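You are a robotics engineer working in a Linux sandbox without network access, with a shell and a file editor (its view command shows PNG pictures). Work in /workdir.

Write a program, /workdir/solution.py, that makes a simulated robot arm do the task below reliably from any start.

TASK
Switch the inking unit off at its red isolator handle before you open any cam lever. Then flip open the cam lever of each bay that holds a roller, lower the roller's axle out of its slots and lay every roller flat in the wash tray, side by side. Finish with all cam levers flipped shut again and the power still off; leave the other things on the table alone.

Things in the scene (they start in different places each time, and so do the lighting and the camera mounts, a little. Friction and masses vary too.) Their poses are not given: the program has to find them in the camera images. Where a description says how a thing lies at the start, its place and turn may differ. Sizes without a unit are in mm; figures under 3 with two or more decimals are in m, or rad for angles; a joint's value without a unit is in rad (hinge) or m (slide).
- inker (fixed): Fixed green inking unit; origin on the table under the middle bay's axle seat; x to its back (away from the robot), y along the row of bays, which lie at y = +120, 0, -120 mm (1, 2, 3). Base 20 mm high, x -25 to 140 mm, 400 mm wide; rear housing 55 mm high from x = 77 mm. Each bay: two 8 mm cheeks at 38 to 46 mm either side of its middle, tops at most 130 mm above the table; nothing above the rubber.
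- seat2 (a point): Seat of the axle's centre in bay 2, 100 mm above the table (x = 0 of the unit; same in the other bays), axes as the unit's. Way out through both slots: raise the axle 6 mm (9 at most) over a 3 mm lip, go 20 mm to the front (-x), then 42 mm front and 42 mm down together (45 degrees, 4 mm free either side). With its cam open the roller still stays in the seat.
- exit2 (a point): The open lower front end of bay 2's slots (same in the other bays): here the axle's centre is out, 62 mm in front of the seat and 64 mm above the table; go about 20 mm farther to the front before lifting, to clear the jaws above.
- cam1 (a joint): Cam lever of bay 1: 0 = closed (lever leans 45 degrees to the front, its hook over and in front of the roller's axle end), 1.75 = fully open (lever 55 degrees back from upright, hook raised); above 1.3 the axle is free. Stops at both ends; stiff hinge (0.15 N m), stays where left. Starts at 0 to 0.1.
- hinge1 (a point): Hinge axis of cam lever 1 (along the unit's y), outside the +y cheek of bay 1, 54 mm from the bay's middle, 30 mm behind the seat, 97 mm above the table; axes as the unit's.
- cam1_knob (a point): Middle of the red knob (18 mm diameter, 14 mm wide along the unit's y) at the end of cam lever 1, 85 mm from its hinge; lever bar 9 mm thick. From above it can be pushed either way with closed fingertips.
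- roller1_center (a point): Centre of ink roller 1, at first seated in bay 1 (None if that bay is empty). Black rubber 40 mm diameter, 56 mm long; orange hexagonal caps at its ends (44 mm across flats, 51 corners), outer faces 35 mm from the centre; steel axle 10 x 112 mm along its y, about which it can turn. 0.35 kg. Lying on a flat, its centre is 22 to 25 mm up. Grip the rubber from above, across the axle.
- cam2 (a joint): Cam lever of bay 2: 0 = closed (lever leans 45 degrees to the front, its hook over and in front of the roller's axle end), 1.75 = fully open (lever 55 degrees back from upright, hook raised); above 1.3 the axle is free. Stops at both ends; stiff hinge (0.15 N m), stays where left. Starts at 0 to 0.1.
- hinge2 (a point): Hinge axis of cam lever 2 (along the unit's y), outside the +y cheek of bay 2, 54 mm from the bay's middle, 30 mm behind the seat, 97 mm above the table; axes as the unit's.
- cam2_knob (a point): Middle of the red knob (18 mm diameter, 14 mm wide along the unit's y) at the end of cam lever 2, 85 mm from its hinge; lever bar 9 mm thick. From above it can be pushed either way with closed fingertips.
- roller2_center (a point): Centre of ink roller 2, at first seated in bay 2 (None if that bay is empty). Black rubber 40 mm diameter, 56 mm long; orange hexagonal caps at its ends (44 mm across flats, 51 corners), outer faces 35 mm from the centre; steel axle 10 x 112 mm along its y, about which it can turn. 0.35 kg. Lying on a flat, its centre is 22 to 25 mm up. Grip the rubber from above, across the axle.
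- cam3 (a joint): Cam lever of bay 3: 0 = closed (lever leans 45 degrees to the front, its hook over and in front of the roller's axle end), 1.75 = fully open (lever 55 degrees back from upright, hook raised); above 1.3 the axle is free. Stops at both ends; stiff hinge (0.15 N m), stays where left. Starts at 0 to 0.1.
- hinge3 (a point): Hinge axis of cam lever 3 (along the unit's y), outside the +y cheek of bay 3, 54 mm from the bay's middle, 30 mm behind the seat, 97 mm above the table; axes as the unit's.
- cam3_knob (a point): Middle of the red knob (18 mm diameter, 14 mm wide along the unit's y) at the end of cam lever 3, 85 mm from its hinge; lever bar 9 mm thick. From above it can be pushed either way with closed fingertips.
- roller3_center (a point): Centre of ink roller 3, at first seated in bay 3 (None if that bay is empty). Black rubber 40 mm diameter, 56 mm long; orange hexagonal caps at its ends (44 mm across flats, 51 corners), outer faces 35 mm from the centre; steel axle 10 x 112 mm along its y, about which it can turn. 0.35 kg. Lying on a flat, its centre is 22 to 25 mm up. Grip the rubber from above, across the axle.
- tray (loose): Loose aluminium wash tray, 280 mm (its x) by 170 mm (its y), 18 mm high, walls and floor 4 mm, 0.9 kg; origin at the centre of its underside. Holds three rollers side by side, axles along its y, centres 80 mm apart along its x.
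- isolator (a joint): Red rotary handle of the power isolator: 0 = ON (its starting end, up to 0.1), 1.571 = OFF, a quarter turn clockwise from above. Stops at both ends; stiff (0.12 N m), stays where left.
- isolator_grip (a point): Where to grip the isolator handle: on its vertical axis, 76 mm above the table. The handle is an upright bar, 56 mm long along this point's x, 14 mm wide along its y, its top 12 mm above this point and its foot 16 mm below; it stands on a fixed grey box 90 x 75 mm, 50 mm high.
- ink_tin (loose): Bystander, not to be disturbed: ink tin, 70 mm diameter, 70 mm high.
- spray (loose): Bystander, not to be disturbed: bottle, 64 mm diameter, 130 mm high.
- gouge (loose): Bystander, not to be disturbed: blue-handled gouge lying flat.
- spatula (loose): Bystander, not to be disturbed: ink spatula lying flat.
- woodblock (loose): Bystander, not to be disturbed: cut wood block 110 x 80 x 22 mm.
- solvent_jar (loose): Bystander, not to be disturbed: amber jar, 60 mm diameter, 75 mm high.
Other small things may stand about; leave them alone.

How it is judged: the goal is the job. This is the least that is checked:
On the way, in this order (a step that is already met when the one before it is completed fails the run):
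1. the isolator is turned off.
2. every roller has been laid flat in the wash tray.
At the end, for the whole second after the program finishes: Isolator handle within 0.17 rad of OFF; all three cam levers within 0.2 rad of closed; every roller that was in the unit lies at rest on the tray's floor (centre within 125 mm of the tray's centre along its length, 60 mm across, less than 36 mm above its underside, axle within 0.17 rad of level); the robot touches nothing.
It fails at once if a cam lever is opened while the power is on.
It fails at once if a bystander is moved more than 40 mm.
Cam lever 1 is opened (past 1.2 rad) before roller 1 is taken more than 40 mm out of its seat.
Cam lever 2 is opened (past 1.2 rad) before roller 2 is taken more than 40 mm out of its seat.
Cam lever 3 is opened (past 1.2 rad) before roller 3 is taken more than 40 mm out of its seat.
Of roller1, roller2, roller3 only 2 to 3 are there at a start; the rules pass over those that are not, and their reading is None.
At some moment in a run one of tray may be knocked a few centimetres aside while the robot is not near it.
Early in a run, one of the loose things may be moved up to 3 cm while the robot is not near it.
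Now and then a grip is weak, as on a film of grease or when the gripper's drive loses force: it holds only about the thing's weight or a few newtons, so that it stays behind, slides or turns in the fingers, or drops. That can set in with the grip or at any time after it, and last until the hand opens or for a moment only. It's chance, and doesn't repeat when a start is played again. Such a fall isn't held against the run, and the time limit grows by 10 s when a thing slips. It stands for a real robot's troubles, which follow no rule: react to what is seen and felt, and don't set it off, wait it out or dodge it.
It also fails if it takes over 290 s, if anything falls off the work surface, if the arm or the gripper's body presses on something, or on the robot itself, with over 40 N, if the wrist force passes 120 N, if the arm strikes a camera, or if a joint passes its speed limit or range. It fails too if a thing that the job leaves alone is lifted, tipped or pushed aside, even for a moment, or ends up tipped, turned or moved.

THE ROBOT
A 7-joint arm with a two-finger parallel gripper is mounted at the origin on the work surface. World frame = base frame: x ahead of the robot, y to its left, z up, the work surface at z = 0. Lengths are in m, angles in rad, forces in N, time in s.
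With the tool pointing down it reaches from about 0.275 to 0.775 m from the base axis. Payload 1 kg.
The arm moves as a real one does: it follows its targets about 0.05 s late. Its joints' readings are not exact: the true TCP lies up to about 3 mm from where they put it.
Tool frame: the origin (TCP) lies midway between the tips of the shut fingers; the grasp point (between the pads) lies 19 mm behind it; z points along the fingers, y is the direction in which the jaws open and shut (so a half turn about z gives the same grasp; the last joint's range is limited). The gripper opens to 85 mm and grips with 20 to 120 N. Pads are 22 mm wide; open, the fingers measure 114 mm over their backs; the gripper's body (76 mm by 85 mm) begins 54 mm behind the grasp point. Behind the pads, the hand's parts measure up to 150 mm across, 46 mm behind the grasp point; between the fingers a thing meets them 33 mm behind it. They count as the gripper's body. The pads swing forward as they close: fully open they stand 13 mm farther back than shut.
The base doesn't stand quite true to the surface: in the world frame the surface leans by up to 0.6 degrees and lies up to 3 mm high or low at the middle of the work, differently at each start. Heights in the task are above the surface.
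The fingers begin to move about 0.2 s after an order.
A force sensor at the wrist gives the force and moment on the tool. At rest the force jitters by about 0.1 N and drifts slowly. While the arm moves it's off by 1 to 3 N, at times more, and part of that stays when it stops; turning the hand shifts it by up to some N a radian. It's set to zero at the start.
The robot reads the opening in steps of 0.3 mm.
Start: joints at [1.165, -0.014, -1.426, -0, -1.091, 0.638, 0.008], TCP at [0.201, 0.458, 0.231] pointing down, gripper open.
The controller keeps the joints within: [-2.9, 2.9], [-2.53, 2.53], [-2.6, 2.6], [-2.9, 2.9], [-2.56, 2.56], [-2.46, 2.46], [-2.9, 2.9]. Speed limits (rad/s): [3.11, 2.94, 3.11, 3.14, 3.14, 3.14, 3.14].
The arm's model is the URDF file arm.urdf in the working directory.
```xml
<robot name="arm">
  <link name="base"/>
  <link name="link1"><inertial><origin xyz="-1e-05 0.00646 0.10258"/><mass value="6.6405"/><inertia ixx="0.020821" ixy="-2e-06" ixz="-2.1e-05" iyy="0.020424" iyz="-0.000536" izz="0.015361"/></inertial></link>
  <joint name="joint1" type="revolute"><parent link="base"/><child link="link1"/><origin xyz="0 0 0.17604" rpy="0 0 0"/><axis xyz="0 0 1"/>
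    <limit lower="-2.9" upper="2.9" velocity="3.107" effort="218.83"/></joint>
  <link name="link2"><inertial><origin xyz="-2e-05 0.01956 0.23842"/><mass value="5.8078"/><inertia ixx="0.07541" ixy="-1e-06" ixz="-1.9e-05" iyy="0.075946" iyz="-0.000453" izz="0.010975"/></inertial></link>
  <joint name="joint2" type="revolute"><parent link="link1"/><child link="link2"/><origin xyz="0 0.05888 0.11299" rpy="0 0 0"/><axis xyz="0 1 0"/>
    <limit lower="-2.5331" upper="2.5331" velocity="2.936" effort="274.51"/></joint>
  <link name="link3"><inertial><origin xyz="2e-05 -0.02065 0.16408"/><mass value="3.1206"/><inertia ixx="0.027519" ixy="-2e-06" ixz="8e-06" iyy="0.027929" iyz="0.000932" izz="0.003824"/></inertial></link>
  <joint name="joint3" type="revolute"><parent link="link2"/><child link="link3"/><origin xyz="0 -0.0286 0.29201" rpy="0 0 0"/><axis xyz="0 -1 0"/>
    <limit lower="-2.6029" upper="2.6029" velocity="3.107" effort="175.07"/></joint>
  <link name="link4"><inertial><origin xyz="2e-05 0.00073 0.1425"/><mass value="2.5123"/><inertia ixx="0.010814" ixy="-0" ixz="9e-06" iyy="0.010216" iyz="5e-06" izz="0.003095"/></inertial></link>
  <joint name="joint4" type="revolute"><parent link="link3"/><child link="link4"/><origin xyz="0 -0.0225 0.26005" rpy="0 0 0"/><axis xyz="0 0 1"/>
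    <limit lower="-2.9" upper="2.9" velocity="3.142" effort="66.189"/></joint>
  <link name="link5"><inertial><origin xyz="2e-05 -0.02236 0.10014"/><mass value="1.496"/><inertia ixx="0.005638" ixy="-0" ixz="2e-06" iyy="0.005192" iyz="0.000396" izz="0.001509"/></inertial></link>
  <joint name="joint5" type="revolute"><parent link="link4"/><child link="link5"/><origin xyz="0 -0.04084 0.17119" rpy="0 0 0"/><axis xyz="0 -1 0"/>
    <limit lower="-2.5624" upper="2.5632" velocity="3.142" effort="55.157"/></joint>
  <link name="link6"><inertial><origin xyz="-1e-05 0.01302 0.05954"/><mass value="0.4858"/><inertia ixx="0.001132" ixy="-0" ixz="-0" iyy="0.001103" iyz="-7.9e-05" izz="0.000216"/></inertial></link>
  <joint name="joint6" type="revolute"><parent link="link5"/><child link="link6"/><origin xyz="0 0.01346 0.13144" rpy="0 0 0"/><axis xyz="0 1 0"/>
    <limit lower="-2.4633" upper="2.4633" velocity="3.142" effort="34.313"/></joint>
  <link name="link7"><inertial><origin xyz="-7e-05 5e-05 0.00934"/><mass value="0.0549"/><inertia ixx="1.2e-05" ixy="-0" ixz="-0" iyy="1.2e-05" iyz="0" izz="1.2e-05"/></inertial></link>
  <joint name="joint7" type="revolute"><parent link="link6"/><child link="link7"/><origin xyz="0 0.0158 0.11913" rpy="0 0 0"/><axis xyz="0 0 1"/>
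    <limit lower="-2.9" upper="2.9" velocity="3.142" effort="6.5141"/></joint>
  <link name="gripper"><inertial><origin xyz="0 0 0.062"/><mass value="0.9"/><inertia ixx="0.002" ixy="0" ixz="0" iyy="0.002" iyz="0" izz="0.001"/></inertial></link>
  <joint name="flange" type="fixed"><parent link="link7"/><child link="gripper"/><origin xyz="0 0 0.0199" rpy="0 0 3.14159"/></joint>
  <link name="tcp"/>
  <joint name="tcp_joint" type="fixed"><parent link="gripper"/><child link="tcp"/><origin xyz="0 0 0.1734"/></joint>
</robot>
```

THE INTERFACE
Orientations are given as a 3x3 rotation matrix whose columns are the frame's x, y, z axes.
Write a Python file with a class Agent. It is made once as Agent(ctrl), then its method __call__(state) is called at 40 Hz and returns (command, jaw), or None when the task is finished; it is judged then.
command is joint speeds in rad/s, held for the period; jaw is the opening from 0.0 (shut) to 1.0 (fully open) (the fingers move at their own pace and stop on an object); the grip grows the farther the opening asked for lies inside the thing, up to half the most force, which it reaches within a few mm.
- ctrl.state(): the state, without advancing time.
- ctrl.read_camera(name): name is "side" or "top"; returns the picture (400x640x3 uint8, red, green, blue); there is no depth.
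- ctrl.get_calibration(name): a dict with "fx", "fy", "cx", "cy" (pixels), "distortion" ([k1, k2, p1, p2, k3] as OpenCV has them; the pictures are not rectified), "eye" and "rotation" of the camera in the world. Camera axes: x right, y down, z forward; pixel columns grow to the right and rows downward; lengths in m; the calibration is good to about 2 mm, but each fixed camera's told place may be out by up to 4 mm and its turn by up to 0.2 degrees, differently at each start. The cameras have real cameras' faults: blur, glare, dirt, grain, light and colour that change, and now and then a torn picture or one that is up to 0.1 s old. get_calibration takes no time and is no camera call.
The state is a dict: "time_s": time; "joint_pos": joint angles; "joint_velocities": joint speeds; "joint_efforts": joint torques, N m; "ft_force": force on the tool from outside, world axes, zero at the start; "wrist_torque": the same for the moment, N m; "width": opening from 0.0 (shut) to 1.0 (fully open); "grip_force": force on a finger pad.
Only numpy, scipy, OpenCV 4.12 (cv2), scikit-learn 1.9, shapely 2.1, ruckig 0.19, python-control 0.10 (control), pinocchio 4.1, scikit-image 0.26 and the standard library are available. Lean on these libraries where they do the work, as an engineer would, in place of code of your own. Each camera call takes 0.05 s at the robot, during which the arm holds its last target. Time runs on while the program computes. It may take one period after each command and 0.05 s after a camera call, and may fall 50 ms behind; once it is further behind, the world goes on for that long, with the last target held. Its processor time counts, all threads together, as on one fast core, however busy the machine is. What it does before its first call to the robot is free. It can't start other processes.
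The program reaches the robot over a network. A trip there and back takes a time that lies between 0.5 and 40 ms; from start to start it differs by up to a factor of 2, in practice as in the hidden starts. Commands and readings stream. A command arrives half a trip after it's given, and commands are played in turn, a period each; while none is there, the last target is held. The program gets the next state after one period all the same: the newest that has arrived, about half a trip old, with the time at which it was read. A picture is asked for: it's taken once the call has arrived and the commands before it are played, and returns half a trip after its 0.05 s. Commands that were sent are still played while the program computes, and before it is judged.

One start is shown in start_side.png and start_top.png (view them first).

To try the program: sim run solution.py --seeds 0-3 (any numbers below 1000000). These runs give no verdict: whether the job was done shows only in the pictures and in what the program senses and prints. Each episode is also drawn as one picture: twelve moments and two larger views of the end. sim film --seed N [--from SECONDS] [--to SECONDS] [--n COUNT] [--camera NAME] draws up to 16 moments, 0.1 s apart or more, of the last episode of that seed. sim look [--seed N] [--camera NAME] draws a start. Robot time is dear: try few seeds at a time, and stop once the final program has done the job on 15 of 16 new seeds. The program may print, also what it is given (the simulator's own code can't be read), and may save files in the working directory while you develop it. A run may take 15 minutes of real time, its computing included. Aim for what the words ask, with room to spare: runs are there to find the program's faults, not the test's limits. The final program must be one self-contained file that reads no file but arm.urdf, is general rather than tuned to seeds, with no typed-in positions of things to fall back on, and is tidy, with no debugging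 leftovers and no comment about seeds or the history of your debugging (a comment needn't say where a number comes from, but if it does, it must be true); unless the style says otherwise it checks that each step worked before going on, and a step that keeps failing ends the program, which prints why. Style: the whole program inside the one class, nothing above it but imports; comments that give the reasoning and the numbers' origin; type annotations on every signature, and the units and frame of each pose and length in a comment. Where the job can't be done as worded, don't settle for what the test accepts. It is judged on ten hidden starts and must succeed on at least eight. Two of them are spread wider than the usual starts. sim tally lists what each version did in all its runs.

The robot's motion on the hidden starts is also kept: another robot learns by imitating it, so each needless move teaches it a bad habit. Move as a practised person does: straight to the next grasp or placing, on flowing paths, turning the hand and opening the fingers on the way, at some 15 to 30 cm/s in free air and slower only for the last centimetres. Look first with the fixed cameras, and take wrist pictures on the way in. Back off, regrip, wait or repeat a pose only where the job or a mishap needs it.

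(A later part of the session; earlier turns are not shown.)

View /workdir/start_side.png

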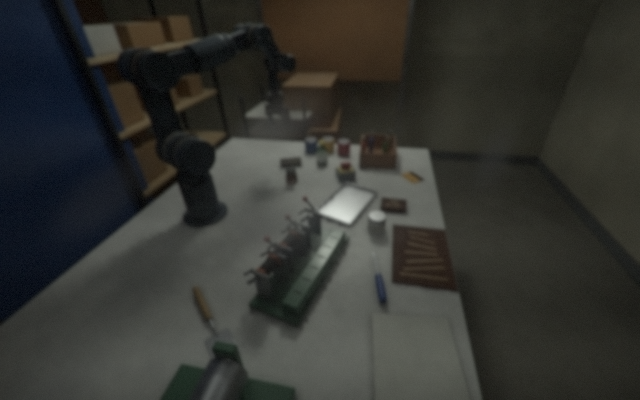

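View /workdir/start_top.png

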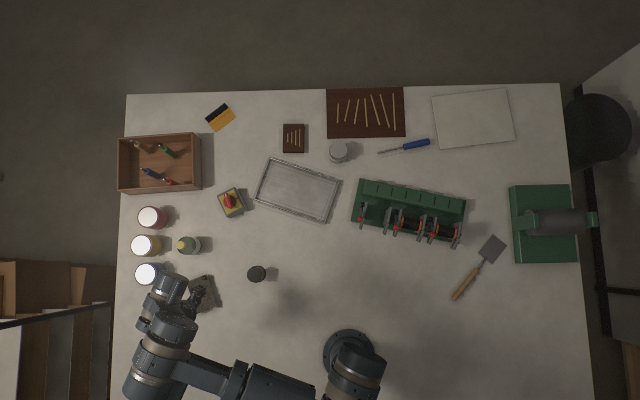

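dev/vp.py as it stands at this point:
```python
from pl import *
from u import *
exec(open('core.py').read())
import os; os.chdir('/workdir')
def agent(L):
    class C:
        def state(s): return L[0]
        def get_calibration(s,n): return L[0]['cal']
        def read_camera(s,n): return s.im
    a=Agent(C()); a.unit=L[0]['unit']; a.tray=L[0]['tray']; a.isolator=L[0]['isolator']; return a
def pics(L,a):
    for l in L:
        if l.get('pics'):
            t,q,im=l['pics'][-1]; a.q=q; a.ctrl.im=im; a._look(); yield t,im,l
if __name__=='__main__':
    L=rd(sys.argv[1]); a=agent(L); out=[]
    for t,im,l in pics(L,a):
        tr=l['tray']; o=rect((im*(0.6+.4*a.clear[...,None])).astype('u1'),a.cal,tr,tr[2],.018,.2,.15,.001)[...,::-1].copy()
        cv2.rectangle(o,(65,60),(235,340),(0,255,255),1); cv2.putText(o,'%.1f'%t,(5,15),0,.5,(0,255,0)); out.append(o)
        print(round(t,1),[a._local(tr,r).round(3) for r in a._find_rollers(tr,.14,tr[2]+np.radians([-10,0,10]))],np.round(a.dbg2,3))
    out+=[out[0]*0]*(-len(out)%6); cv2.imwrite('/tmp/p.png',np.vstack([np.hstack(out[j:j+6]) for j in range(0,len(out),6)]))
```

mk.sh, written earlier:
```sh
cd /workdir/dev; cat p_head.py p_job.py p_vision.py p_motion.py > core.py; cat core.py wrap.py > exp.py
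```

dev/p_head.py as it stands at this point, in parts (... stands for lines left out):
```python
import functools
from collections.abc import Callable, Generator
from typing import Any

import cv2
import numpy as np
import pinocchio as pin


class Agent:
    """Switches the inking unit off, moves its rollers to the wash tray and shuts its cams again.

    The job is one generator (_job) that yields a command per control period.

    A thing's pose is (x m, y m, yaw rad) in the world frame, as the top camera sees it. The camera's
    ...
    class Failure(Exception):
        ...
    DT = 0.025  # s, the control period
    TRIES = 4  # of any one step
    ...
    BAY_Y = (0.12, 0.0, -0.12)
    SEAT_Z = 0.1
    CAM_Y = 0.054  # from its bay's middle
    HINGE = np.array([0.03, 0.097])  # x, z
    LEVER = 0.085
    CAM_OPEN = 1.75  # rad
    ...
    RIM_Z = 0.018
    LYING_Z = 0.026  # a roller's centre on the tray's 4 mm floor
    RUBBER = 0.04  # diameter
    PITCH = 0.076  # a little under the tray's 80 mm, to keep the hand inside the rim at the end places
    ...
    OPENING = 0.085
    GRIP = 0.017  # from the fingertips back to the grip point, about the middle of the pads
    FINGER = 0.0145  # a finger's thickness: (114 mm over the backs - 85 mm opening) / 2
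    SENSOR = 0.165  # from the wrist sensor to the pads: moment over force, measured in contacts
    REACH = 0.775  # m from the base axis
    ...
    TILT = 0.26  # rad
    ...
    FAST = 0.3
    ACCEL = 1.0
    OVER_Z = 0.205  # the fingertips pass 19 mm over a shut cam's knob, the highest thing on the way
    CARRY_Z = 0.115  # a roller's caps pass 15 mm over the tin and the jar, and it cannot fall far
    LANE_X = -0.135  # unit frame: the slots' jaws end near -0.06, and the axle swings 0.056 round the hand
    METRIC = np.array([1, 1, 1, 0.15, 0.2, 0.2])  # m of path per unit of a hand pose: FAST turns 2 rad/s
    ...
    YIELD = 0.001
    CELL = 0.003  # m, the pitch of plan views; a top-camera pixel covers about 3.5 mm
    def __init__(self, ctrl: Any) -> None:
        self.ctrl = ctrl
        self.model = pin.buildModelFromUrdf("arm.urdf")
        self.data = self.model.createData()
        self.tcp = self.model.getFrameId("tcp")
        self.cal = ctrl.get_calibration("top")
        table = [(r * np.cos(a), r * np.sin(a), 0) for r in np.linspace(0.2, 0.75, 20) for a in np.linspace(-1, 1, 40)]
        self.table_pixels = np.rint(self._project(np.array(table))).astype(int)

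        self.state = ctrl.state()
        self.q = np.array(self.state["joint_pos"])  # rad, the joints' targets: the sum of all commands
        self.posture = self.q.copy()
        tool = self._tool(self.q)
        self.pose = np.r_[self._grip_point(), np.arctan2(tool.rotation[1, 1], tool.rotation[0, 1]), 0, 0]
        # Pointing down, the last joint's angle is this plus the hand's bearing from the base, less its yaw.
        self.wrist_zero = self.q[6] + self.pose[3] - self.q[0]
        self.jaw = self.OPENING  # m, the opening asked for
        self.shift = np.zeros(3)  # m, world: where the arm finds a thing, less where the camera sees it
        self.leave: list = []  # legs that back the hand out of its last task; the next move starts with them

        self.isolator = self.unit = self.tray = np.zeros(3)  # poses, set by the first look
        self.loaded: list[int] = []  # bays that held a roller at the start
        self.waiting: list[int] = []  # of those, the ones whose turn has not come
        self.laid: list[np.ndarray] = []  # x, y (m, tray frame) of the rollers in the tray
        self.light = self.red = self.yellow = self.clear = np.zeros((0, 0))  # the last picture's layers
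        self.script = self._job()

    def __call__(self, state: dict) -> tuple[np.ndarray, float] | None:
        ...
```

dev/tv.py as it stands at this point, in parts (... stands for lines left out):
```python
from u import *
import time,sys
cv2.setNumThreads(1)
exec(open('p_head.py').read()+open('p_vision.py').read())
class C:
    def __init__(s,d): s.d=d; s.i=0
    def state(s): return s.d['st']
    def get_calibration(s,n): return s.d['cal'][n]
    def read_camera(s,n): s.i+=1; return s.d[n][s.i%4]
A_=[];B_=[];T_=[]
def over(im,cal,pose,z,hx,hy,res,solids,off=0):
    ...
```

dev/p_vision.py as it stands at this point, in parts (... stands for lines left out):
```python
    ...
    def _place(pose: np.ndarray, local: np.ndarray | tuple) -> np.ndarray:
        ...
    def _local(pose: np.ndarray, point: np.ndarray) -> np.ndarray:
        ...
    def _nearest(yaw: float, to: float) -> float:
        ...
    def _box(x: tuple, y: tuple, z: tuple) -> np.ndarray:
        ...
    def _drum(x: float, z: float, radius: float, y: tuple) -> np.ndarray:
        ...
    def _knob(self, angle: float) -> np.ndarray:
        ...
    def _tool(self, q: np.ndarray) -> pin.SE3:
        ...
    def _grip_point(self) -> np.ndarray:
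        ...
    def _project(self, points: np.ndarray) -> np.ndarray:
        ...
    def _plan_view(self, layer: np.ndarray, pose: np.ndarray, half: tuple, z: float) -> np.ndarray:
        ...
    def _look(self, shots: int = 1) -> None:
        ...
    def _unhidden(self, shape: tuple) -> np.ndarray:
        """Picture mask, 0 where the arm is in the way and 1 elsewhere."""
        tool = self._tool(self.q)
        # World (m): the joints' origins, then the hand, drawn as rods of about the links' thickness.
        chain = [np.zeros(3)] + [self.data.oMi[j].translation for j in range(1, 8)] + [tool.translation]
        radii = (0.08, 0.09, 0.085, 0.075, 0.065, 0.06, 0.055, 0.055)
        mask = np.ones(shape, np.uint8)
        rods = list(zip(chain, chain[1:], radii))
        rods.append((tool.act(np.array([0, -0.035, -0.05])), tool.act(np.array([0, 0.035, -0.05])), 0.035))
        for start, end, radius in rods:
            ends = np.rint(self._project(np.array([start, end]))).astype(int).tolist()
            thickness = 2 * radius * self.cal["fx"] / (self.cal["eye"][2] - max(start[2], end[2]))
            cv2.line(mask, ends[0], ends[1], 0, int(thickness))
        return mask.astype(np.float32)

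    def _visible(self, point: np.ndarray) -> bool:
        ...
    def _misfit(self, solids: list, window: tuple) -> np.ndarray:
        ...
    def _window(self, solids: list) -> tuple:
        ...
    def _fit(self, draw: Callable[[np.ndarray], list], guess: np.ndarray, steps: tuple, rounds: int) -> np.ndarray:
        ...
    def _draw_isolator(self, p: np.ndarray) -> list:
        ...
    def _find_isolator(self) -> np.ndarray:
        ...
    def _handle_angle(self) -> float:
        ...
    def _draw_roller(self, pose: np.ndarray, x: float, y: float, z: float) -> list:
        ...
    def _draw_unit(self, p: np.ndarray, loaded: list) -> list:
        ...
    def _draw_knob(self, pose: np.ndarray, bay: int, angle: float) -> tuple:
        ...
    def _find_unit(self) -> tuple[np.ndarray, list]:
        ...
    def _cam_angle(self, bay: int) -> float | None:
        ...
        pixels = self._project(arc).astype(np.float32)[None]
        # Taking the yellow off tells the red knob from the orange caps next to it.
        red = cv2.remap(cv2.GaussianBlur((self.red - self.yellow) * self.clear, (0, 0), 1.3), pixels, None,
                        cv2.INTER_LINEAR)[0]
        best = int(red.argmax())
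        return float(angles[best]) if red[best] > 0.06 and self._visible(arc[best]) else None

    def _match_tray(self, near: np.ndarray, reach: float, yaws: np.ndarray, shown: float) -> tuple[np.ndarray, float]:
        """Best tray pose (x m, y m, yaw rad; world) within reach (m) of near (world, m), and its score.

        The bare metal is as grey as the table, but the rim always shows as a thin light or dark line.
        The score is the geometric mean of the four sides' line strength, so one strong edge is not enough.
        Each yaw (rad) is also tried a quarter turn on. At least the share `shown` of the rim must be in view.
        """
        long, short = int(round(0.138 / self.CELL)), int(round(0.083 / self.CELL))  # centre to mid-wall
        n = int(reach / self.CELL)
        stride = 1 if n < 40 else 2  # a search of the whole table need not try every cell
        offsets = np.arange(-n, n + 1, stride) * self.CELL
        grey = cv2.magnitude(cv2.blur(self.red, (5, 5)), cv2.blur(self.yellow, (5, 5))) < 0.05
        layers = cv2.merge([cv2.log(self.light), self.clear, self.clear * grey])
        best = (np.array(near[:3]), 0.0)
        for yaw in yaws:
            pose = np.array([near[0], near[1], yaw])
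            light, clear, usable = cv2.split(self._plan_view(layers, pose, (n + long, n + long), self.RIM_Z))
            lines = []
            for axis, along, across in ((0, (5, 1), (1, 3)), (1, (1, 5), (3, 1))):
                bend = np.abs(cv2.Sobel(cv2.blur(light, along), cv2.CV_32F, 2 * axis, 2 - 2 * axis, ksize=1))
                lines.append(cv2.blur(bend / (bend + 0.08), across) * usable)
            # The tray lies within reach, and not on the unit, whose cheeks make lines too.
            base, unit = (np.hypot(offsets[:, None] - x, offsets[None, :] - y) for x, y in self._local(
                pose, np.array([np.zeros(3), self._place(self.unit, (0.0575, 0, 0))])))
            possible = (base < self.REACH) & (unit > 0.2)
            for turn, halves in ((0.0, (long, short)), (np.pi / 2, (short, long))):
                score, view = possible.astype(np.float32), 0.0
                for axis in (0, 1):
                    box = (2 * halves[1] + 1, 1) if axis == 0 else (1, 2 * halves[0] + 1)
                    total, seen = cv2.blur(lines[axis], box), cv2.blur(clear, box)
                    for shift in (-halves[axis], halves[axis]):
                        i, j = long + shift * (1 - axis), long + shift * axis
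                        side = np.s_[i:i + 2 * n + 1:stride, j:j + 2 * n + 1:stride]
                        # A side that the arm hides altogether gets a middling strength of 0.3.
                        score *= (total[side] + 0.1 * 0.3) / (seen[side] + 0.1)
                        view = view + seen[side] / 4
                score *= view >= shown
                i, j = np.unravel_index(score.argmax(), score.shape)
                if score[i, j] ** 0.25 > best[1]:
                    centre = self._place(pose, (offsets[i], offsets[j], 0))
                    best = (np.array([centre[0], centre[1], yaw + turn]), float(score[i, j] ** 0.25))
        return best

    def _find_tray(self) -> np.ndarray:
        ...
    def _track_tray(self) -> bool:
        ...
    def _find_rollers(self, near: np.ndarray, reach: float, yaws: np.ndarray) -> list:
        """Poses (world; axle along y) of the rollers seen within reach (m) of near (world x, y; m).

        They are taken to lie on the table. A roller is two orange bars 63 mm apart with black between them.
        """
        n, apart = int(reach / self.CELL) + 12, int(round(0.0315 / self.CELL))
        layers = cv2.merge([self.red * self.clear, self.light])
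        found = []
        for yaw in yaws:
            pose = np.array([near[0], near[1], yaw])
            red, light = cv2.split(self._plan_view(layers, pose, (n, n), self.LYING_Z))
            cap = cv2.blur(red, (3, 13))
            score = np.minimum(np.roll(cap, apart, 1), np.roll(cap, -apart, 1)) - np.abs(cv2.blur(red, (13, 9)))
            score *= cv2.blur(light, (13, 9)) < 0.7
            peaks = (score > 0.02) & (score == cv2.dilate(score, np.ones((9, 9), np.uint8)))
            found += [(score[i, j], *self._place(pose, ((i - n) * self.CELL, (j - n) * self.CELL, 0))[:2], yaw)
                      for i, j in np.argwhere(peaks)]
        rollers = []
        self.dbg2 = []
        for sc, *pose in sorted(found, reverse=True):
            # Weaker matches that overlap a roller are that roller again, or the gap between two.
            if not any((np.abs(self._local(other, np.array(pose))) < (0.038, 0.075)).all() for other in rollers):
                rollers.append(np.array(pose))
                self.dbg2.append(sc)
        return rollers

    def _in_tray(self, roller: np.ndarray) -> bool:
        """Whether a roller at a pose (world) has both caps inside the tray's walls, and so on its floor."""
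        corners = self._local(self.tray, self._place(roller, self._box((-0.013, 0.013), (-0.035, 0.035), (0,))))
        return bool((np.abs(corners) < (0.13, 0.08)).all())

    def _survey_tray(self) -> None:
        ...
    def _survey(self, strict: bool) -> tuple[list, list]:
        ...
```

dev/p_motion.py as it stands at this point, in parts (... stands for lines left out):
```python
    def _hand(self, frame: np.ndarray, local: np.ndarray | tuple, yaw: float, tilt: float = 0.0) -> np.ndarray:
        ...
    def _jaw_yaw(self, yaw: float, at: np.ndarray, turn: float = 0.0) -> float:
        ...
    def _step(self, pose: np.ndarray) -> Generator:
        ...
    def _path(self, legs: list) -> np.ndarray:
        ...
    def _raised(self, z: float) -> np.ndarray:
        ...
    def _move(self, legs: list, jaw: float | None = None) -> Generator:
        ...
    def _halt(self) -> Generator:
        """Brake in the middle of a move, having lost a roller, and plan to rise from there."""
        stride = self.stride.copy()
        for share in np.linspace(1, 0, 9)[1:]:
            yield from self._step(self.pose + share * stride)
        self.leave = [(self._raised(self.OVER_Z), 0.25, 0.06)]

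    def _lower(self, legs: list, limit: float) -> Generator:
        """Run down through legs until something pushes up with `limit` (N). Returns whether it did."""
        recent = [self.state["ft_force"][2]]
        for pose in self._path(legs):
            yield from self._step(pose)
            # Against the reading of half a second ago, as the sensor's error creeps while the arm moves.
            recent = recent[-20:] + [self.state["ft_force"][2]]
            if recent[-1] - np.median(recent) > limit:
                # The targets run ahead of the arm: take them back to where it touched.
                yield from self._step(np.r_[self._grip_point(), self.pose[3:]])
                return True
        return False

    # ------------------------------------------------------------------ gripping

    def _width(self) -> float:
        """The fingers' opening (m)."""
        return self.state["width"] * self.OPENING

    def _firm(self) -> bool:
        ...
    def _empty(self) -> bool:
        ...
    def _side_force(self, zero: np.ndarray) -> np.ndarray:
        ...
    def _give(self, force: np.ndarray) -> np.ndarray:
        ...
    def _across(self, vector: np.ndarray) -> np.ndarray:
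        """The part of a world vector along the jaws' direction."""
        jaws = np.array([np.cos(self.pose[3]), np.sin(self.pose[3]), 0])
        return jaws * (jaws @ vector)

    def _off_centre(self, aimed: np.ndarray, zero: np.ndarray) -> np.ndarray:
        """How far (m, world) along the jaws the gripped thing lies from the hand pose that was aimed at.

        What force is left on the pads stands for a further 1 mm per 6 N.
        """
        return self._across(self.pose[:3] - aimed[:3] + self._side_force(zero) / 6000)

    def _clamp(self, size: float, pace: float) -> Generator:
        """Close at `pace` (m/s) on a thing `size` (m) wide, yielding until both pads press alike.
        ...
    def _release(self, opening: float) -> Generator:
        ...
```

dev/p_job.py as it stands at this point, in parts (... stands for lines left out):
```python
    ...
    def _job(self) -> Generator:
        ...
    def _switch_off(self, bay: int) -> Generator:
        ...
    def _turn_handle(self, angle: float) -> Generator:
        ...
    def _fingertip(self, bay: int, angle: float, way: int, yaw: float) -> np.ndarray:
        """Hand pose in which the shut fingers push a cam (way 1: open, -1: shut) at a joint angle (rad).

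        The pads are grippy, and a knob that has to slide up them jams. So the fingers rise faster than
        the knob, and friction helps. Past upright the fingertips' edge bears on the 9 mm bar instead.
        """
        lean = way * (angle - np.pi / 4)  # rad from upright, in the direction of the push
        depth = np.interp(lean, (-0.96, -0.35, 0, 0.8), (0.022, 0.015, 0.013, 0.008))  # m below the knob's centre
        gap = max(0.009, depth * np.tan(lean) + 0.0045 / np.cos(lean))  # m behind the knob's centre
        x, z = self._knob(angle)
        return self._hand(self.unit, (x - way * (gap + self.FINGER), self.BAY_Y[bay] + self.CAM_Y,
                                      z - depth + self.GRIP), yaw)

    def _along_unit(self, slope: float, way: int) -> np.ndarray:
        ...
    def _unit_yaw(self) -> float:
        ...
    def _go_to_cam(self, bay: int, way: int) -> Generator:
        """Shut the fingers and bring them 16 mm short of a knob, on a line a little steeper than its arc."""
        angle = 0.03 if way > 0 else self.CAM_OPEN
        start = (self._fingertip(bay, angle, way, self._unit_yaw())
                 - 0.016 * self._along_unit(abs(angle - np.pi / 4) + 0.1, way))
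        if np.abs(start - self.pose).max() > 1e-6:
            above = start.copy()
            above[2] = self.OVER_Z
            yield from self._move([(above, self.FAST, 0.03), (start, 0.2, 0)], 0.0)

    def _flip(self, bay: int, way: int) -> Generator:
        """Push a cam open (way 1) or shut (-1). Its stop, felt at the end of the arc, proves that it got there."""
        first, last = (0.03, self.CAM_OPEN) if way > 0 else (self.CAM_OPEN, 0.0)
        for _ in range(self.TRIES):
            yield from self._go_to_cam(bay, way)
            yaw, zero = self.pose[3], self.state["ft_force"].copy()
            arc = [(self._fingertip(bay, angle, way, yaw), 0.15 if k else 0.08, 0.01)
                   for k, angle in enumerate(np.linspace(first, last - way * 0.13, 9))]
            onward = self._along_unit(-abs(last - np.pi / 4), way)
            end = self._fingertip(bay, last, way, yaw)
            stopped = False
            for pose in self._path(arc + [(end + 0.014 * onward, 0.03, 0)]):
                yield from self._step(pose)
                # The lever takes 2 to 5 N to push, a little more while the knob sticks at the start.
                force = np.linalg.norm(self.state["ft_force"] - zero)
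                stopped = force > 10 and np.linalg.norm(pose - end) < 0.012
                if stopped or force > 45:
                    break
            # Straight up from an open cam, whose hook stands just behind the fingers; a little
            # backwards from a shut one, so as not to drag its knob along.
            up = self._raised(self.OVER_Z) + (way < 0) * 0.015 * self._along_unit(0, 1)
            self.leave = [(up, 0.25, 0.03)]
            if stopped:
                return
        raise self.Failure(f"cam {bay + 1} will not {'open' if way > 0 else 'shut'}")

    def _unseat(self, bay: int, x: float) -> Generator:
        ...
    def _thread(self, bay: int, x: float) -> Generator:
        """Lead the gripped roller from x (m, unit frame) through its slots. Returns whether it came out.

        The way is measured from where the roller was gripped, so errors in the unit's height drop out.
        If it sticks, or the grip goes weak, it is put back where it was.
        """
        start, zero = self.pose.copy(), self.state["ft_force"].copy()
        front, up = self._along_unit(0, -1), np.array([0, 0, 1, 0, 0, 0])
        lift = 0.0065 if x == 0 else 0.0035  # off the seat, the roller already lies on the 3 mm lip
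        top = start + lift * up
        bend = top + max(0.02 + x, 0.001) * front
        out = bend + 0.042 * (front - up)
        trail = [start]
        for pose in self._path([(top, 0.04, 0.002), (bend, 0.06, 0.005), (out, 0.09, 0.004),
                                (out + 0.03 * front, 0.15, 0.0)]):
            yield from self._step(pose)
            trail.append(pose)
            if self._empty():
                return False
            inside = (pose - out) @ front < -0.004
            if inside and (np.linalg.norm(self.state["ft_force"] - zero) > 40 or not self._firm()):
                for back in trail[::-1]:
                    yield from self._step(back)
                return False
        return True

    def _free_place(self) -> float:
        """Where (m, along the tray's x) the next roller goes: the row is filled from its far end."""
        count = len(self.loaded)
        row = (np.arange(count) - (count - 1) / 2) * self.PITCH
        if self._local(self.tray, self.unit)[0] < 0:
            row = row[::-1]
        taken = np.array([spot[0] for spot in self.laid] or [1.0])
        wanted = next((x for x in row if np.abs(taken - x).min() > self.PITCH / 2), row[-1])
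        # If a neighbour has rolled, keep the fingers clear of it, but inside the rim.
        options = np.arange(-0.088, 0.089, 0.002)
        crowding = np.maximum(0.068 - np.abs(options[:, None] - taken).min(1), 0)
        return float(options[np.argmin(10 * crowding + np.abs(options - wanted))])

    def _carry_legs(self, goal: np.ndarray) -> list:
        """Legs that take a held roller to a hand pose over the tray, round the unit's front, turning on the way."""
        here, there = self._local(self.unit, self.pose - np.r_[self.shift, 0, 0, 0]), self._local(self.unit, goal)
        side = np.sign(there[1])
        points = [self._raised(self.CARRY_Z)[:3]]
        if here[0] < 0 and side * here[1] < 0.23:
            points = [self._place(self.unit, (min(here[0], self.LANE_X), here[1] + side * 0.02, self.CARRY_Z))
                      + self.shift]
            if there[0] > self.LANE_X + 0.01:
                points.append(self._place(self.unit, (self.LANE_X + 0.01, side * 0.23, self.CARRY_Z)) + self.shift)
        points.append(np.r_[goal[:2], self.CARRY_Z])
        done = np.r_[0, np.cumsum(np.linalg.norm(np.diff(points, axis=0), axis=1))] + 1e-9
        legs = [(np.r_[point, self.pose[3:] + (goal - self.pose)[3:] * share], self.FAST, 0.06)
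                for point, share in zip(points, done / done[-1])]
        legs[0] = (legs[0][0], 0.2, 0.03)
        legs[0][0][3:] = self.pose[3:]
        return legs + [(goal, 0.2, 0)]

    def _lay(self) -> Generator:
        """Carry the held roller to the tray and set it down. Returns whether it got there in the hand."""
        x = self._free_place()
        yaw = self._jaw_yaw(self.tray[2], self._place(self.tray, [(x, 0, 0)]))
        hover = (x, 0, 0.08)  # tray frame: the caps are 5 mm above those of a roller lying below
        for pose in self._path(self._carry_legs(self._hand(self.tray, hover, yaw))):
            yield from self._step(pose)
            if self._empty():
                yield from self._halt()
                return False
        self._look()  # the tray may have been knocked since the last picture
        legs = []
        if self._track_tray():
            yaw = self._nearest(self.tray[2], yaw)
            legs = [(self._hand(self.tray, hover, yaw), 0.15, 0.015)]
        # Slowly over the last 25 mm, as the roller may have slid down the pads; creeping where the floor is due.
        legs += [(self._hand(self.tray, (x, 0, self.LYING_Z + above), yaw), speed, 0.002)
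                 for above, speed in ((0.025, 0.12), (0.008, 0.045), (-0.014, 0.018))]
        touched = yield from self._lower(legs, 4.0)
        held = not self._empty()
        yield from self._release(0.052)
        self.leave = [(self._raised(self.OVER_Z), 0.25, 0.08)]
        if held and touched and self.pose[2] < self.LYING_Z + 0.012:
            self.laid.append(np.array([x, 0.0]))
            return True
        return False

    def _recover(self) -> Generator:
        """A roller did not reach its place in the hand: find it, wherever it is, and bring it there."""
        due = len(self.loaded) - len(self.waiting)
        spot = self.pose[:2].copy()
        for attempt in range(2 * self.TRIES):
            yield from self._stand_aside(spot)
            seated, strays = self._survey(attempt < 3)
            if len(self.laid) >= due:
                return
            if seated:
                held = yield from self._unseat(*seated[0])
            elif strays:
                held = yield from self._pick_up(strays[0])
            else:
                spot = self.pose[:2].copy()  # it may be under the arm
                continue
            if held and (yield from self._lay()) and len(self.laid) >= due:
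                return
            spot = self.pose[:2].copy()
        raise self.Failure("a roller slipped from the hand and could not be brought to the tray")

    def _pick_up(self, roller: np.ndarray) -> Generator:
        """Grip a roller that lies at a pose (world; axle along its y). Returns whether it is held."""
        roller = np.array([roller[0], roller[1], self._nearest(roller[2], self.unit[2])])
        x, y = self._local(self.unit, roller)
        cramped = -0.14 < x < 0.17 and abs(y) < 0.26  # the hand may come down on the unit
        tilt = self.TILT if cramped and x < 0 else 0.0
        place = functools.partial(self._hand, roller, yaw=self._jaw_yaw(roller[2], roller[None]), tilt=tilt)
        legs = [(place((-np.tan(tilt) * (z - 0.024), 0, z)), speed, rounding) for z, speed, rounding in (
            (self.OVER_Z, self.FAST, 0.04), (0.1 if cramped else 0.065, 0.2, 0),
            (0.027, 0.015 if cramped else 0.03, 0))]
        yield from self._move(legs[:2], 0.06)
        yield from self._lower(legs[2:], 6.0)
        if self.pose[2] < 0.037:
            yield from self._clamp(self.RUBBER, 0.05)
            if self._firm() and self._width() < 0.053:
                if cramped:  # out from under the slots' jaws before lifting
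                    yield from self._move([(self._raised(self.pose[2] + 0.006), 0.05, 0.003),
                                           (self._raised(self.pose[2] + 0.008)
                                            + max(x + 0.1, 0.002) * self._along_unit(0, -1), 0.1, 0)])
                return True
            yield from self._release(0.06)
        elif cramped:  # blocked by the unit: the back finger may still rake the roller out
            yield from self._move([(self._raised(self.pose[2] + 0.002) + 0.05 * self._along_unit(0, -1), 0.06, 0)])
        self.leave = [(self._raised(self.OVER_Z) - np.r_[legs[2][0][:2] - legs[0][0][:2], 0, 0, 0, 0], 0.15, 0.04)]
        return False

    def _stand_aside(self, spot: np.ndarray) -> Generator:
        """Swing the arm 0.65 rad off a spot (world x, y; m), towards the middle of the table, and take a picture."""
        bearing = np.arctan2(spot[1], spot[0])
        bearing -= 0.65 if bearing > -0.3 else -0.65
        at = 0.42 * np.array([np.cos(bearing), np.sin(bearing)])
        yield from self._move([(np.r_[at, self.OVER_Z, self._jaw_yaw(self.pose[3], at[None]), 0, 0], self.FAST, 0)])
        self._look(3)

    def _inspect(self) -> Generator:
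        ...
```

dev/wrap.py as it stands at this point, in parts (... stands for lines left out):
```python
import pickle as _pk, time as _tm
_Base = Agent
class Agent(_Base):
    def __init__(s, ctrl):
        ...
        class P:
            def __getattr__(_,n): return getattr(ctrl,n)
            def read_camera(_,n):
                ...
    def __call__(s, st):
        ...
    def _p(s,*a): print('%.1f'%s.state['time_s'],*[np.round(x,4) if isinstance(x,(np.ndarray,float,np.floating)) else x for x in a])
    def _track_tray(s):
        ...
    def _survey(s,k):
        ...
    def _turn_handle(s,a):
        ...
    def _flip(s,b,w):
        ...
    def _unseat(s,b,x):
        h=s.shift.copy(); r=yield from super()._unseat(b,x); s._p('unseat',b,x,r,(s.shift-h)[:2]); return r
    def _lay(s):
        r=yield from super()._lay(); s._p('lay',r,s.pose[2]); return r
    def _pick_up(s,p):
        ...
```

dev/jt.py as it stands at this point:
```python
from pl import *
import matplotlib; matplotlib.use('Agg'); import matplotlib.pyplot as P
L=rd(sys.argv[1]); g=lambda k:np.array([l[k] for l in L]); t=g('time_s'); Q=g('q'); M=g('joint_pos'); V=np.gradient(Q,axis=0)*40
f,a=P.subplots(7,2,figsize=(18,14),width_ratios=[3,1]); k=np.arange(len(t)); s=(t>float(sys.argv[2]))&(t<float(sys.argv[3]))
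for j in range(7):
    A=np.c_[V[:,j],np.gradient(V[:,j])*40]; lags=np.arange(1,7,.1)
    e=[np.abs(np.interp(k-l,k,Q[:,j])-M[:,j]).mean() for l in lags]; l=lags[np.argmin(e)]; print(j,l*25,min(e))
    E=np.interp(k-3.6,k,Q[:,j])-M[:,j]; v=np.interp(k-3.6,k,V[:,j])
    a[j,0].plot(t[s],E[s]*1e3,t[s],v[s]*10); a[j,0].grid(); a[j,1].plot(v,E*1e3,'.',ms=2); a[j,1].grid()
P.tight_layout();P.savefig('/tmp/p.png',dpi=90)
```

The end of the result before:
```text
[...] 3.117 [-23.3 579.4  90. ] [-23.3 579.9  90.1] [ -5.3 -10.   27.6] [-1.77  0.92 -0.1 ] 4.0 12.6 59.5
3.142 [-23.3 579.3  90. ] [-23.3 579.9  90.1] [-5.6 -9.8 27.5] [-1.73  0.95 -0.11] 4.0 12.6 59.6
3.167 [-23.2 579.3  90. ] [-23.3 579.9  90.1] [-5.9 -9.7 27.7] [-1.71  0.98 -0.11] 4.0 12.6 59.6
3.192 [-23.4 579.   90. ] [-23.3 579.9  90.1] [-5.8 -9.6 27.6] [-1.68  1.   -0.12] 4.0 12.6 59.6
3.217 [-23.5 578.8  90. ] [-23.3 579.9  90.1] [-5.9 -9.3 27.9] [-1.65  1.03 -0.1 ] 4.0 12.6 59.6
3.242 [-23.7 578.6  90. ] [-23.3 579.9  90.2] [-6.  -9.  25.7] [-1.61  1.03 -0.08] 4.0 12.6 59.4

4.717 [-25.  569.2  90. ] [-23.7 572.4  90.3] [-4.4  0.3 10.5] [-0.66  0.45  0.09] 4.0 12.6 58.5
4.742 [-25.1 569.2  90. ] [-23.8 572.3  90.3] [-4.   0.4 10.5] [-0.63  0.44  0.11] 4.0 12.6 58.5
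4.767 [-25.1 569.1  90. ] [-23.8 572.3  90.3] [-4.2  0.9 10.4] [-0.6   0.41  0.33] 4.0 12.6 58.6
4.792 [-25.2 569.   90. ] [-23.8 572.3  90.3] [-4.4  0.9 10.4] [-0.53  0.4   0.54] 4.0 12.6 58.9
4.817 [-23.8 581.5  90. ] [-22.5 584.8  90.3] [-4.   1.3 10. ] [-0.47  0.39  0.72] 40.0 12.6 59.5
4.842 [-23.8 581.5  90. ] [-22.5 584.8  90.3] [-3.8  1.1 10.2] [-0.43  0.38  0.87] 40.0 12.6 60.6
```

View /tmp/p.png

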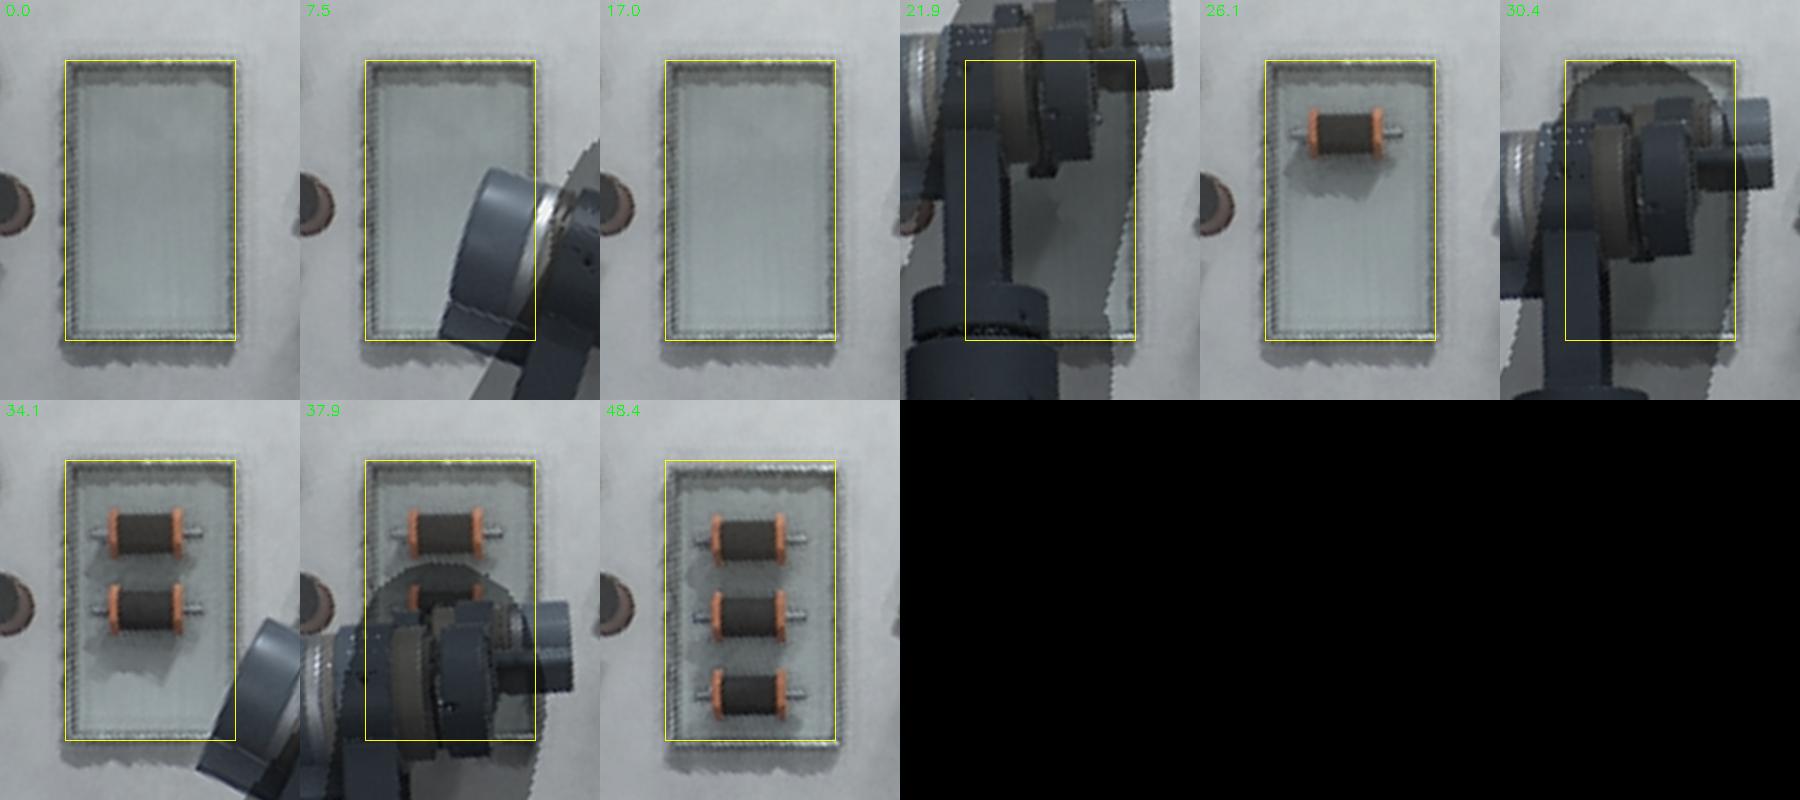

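```bash
cd /workdir/dev; cat > ed.py <<'E'
def sub(fn,*pairs):
    s=open(fn).read()
    for a,b in zip(pairs[::2],pairs[1::2]):
        assert s.count(a)==1,(s.count(a),a); s=s.replace(a,b)
    open(fn,'w').write(s)
def between(fn,a,b,new):
    s=open(fn).read(); i=s.index(a); j=s.index(b,i) if b else len(s); open(fn,'w').write(s[:i]+new+s[j:])
E
python - <<'E'
from ed import *
sub('p_head.py',"import pinocchio as pin\n","import pinocchio as pin\nimport shapely\n",
"        self.jaw = self.OPENING  #","        self.stride = np.zeros(6)  # the hand pose's change in the last period\n        self.jaw = self.OPENING  #")
between('p_vision.py',"        # World (m): the joints' origins","        for start, end, radius in rods",'''        # Rods (world, m) with radii matched to the pictures: the links, the housings along the wrist's
        # two crosswise axes, and the fingers' linkage.
        chain = [np.zeros(3)] + [self.data.oMi[j].translation for j in range(1, 8)] + [tool.translation]
        rods = list(zip(chain, chain[1:], (0.08, 0.08, 0.07, 0.065, 0.055, 0.045, 0.045, 0.042)))
        for frame, low, high, z, radius in ((self.data.oMi[5], -0.02, 0.075, 0, 0.056),
                                            (self.data.oMi[6], -0.025, 0.04, 0, 0.047),
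                                            (tool, -0.04, 0.04, -0.06, 0.03)):
            rods.append((frame.act(np.array([0, low, z])), frame.act(np.array([0, high, z])), radius))
        mask = np.ones(shape, np.uint8)
''')
sub('p_vision.py',"def _match_tray(self, near: np.ndarray, reach: float, yaws: np.ndarray, shown: float) -> tuple[np.ndarray, float]:","def _match_tray(self, near: np.ndarray, reach: float, yaws: np.ndarray, shown: float) -> tuple[np.ndarray, float]:",
"        Each yaw (rad) is also tried a quarter turn on. At least the share `shown` of the rim must be in view.\n","        It tries the given yaws (rad). At least the share `shown` of the rim must be in view.\n",
"        stride = 1 if n < 40 else 2  # a search of the whole table need not try every cell\n","""        # A search of the whole table skips every other cell, and reuses each view a quarter turn on.
        stride, turns = 1, [(0.0, (long, short))]
        if reach > 0.2:
            stride, turns = 2, turns + [(np.pi / 2, (short, long))]
""","in ((0.0, (long, short)), (np.pi / 2, (short, long))):","in turns:",
"            score *= cv2.blur(light, (13, 9)) < 0.7\n            peaks = (score > 0.02)","            score *= cv2.dilate(cv2.blur(light, (3, 3)), np.ones((7, 11), np.uint8)) < 0.7\n            peaks = (score > 0.02)")
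between('p_vision.py',"        rollers = []\n","    def _in_tray",'''        rollers, taken = [], shapely.Polygon()
        self.dbg2 = []
        for sc, *pose in sorted(found, reverse=True):
            # A weaker match that overlaps a roller is that roller again, or pairs its cap with a neighbour's.
            body = shapely.multipoints(self._place(pose, self._box((-0.02, 0.02), (-0.035, 0.035), (0,)))).convex_hull
            if not body.intersects(taken):
                rollers.append(np.array(pose))
                self.dbg2.append(sc)
                taken = taken.union(body)
        return rollers

''')
sub('p_motion.py',"What force is left on the pads stands for a further 1 mm per 6 N.","What force is left bends the fingers by a further 1 mm per 15 N (measured).",
"self._across(self.pose[:3] - aimed[:3] + self._side_force(zero) / 6000)","self._across(self._grip_point() - aimed[:3] + self._side_force(zero) / 15000)")
sub('p_job.py',"(-0.96, -0.35, 0, 0.8), (0.022, 0.015, 0.013, 0.008)","(-0.96, -0.35, 0, 0.8), (0.018, 0.012, 0.011, 0.008)",
'''        """Shut the fingers and bring them 16 mm short of a knob, on a line a little steeper than its arc."""
        angle = 0.03 if way > 0 else self.CAM_OPEN
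        start = (self._fingertip(bay, angle, way, self._unit_yaw())
                 - 0.016 * self._along_unit(abs(angle - np.pi / 4) + 0.1, way))
''','''        """Shut the fingers and bring them down 11 mm short of a cam's knob and 6 mm below where they will touch.

        Any deeper, and the knob would meet the fingers' wider part, some 30 mm above the tips.
        """
        start = (self._fingertip(bay, 0.03 if way > 0 else self.CAM_OPEN, way, self._unit_yaw())
                 - 0.011 * self._along_unit(0, way) - 0.006 * self._along_unit(np.pi / 2, way))
''')
between('p_job.py',"            yaw, zero = self.pose[3], self.state","                if stopped or force > 45",'''            yaw, forces, stopped = self.pose[3], [], False
            # The knob is met on a line that is already a little steeper than its arc.
            arc = [(self._fingertip(bay, first, way, yaw)
                    - 0.007 * self._along_unit(abs(first - np.pi / 4) + 0.1, way), 0.08, 0.003)]
            arc += [(self._fingertip(bay, angle, way, yaw), 0.16 if k else 0.08, 0.01)
                    for k, angle in enumerate(np.linspace(first, last - way * 0.08, 9))]
            end = self._fingertip(bay, last, way, yaw)
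            beyond = end + 0.02 * self._along_unit(-abs(last - np.pi / 4), way)
            for pose in self._path(arc + [(beyond, 0.03, 0)]):
                yield from self._step(pose)
                # Pushing takes 2 to 5 N, and a little more while the knob sticks at the start.
                forces.append(self.state["ft_force"])
                force = np.linalg.norm(forces[-1] - np.median(forces, axis=0))
                stopped = force > 8 and np.linalg.norm(pose - beyond) < 0.03
''')
between('p_job.py',"        start, zero = self.pose.copy(), self.state[\"ft_force\"]","    def _free_place",'''        start, zero = self.pose.copy(), self.state["ft_force"].copy()
        front, up = self._along_unit(0, -1), np.array([0, 0, 1, 0, 0, 0])
        # Friction in the joints makes the hand rise about 2 mm too far (measured), so 5 mm is asked for.
        # Off the seat the roller already lies on the 3 mm lip.
        top = start + (0.005 if x == 0 else 0.002) * up
        bend = top + max(0.02 + x, 0.001) * front
        out = bend + 0.042 * (front - up)
        trail, give = [start], np.zeros(6)
        for pose in self._path([(top, 0.03, 0.001), (bend, 0.05, 0.005), (out, 0.09, 0.004),
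                                (out + 0.035 * front, 0.16, 0.0)]):
            force = self.state["ft_force"] - zero + (0, 0, 3.4)  # N, less the roller's weight
            # Up and down the arm is ten times as stiff as sideways, so it yields that much more slowly.
            give += self._give(force * (0, 0, 0.15))
            yield from self._step(pose + give)
            trail.append(self.pose)
            if self._empty():
                yield from self._halt()
                return False
            inside = (pose - out) @ front < -0.004
            if inside and (np.linalg.norm(force[:2]) > 25 or abs(force[2]) > 60 or not self._firm()):
                for back in trail[::-1]:
                    yield from self._step(back)
                return False
        return True

''')
between('p_job.py',"        return legs + [(goal, 0.2, 0)]","    def _recover",'''        return legs

    def _lay(self) -> Generator:
        """Carry the held roller to the tray and set it down. Returns whether it got there in the hand."""
        self._look()  # as late as the arm leaves the tray in view, since it may be knocked at any time
        for last_try in (False, True):
            self._survey_tray()
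            x = self._free_place()
            yaw = self._jaw_yaw(self.tray[2], self._place(self.tray, [(x, 0, 0)]))
            # Slowly over the last 25 mm, as the roller may have slid down the pads; creeping where the floor is due.
            down = [(self._hand(self.tray, (x, 0, self.LYING_Z + above), yaw), speed, 0.002)
                    for above, speed in ((0.025, 0.15), (0.008, 0.045), (-0.014, 0.02))]
            touched = yield from self._lower(self._carry_legs(down[0][0]) + down, 4.0, 0.085)
            if self._empty():
                yield from self._halt()
                return False
            # Contact well above the floor: the tray has moved after all, or the roller hangs low in the pads.
            floor = touched and self.pose[2] < self.LYING_Z + 0.011
            if floor or last_try:
                break
            self.leave = [(self._raised(self.OVER_Z), 0.2, 0.06)]
            yield from self._stand_aside(self.pose)
        yield from self._release(0.052)
        self.leave = [(self._raised(self.OVER_Z), 0.25, 0.08)]
        if floor:
            self.laid.append(np.array([x, 0.0]))
        return floor

''')
sub('p_job.py',"self._lower(legs[2:], 6.0)","self._lower(legs[2:], 5.0, 1.0)","at = 0.42 *","at = 0.36 *","> 0.18]","> 0.16]")
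between('p_motion.py',"    def _lower","    # ------------------------------------------------------------------ gripping",'''    def _lower(self, legs: list, limit: float, below: float) -> Generator:
        """Run through legs until, below a height (m, world), something pushes up with `limit` (N).

        Returns whether it did. It also breaks off if the fingers lose what they hold.
        """
        recent = []
        for pose in self._path(legs):
            yield from self._step(pose)
            if self._empty():
                break
            # Against the last half second's readings, as the sensor's error creeps while the arm moves.
            recent = recent[-20:] + [self.state["ft_force"][2]]
            if pose[2] < below and recent[-1] - np.median(recent) > limit:
                # The targets run ahead of the arm: take them back to where it touched.
                yield from self._step(self._raised(self._grip_point()[2]))
                return True
        return False

''')
sub('wrap.py',"    def _lay(s):","""    def _thread(s,b,x):
        n=len(s._log); z=s.state['ft_force'].copy(); r=yield from super()._thread(b,x)
        F=np.array([l['ft_force']-z for l in s._log[n:]]); s._p('thread',r,'Fxy',np.abs(F[:,:2]).max().round(1),'Fz',F[:,2].min().round(1),F[:,2].max().round(1)); return r
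    def _lay(s):""")
E
sh mk.sh; cat > tv2.py <<'E'
from vp import *
import time
L=rd(1); a=agent(L); out=[]
for t,im,l in pics(L,a): out.append((im*(0.6+.4*a.clear[...,None])).astype('u1')[40:,100:560,::-1])
out+=[out[0]*0]*3
cv2.imwrite('/tmp/p.png',np.vstack([np.hstack(out[j:j+4]) for j in (0,4)]))
for i in range(20):
    d=load(i); d['st']['cal']=d['cal']['top']; d['st'].update(unit=0,tray=0,isolator=0); a=agent([d['st']]); a.ctrl.im=d['top'][1]; a._look(); a.unit,ld=a._find_unit()
    t=time.time(); R=a._find_rollers(np.array([.45,0]),.55,np.arange(18)*np.pi/18)
    print(i,len(ld),np.round(a.dbg2,3),[r[:2].round(2).tolist() for r in R[len(ld):]],round(time.time()-t,2))
E
python tv2.py
```

View /tmp/p.png

```text
0 2 [0.137 0.071] [] 0.15
1 3 [0.123 0.092 0.069 0.054 0.03  0.023] [[0.77, 0.67], [0.49, 0.72], [0.44, 0.69]] 0.15
2 2 [0.108 0.101 0.093 0.041 0.023 0.022 0.021] [[0.74, 0.65], [0.65, 0.56], [0.88, -0.18], [0.95, -0.05], [0.84, -0.09]] 0.16
3 3 [0.14  0.128 0.058] [] 0.15
4 2 [0.12  0.069 0.023 0.022] [[0.74, 0.63], [0.69, 0.75]] 0.14
5 3 [0.14  0.137 0.025 0.022] [[0.75, 0.64]] 0.17
6 3 [0.12  0.098 0.098 0.093 0.077 0.049 0.032 0.032 0.031 0.029 0.028 0.026
 0.025 0.024 0.022 0.021 0.021] [[0.54, -0.14], [0.67, 0.73], [0.55, -0.25], [1.0, -0.19], [0.44, 0.68], [1.01, 0.05], [1.02, -0.39], [1.03, -0.49], [0.99, -0.05], [1.03, -0.29], [1.0, 0.13], [1.06, 0.11], [1.03, 0.35], [0.91, -0.02]] 0.17
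7 3 [0.12  0.118 0.089 0.049 0.03 ] [[0.69, 0.75], [0.66, 0.71]] 0.13
8 2 [0.138 0.114 0.087 0.036 0.022 0.022] [[0.75, 0.64], [0.68, 0.75], [0.66, 0.7], [1.04, -0.03]] 0.16
9 3 [0.104 0.102 0.03 ] [] 0.16
10 3 [0.141 0.137 0.079 0.023] [[0.69, 0.76]] 0.17
11 2 [0.085 0.077] [] 0.17
12 3 [0.133 0.124 0.095 0.075 0.036 0.034 0.024] [[0.68, 0.73], [0.57, 0.7], [0.44, 0.68], [0.77, 0.73]] 0.16
13 2 [0.114 0.091] [] 0.14
14 3 [0.121 0.091 0.036 0.03  0.028] [[1.17, -0.35], [0.78, 0.68]] 0.16
15 3 [0.137 0.124 0.059 0.055 0.029 0.023] [[0.76, 0.69], [0.57, 0.74], [0.44, 0.68]] 0.16
16 2 [0.119 0.066 0.041 0.03  0.027] [[0.67, 0.72], [0.57, 0.74], [0.77, 0.59]] 0.14
17 2 [0.145 0.091 0.08  0.045] [[0.73, 0.65], [0.68, 0.75]] 0.16
18 2 [0.099 0.096 0.056] [[0.74, 0.64]] 0.14
19 2 [0.114 0.048 0.042] [[0.78, 0.68]] 0.13
```

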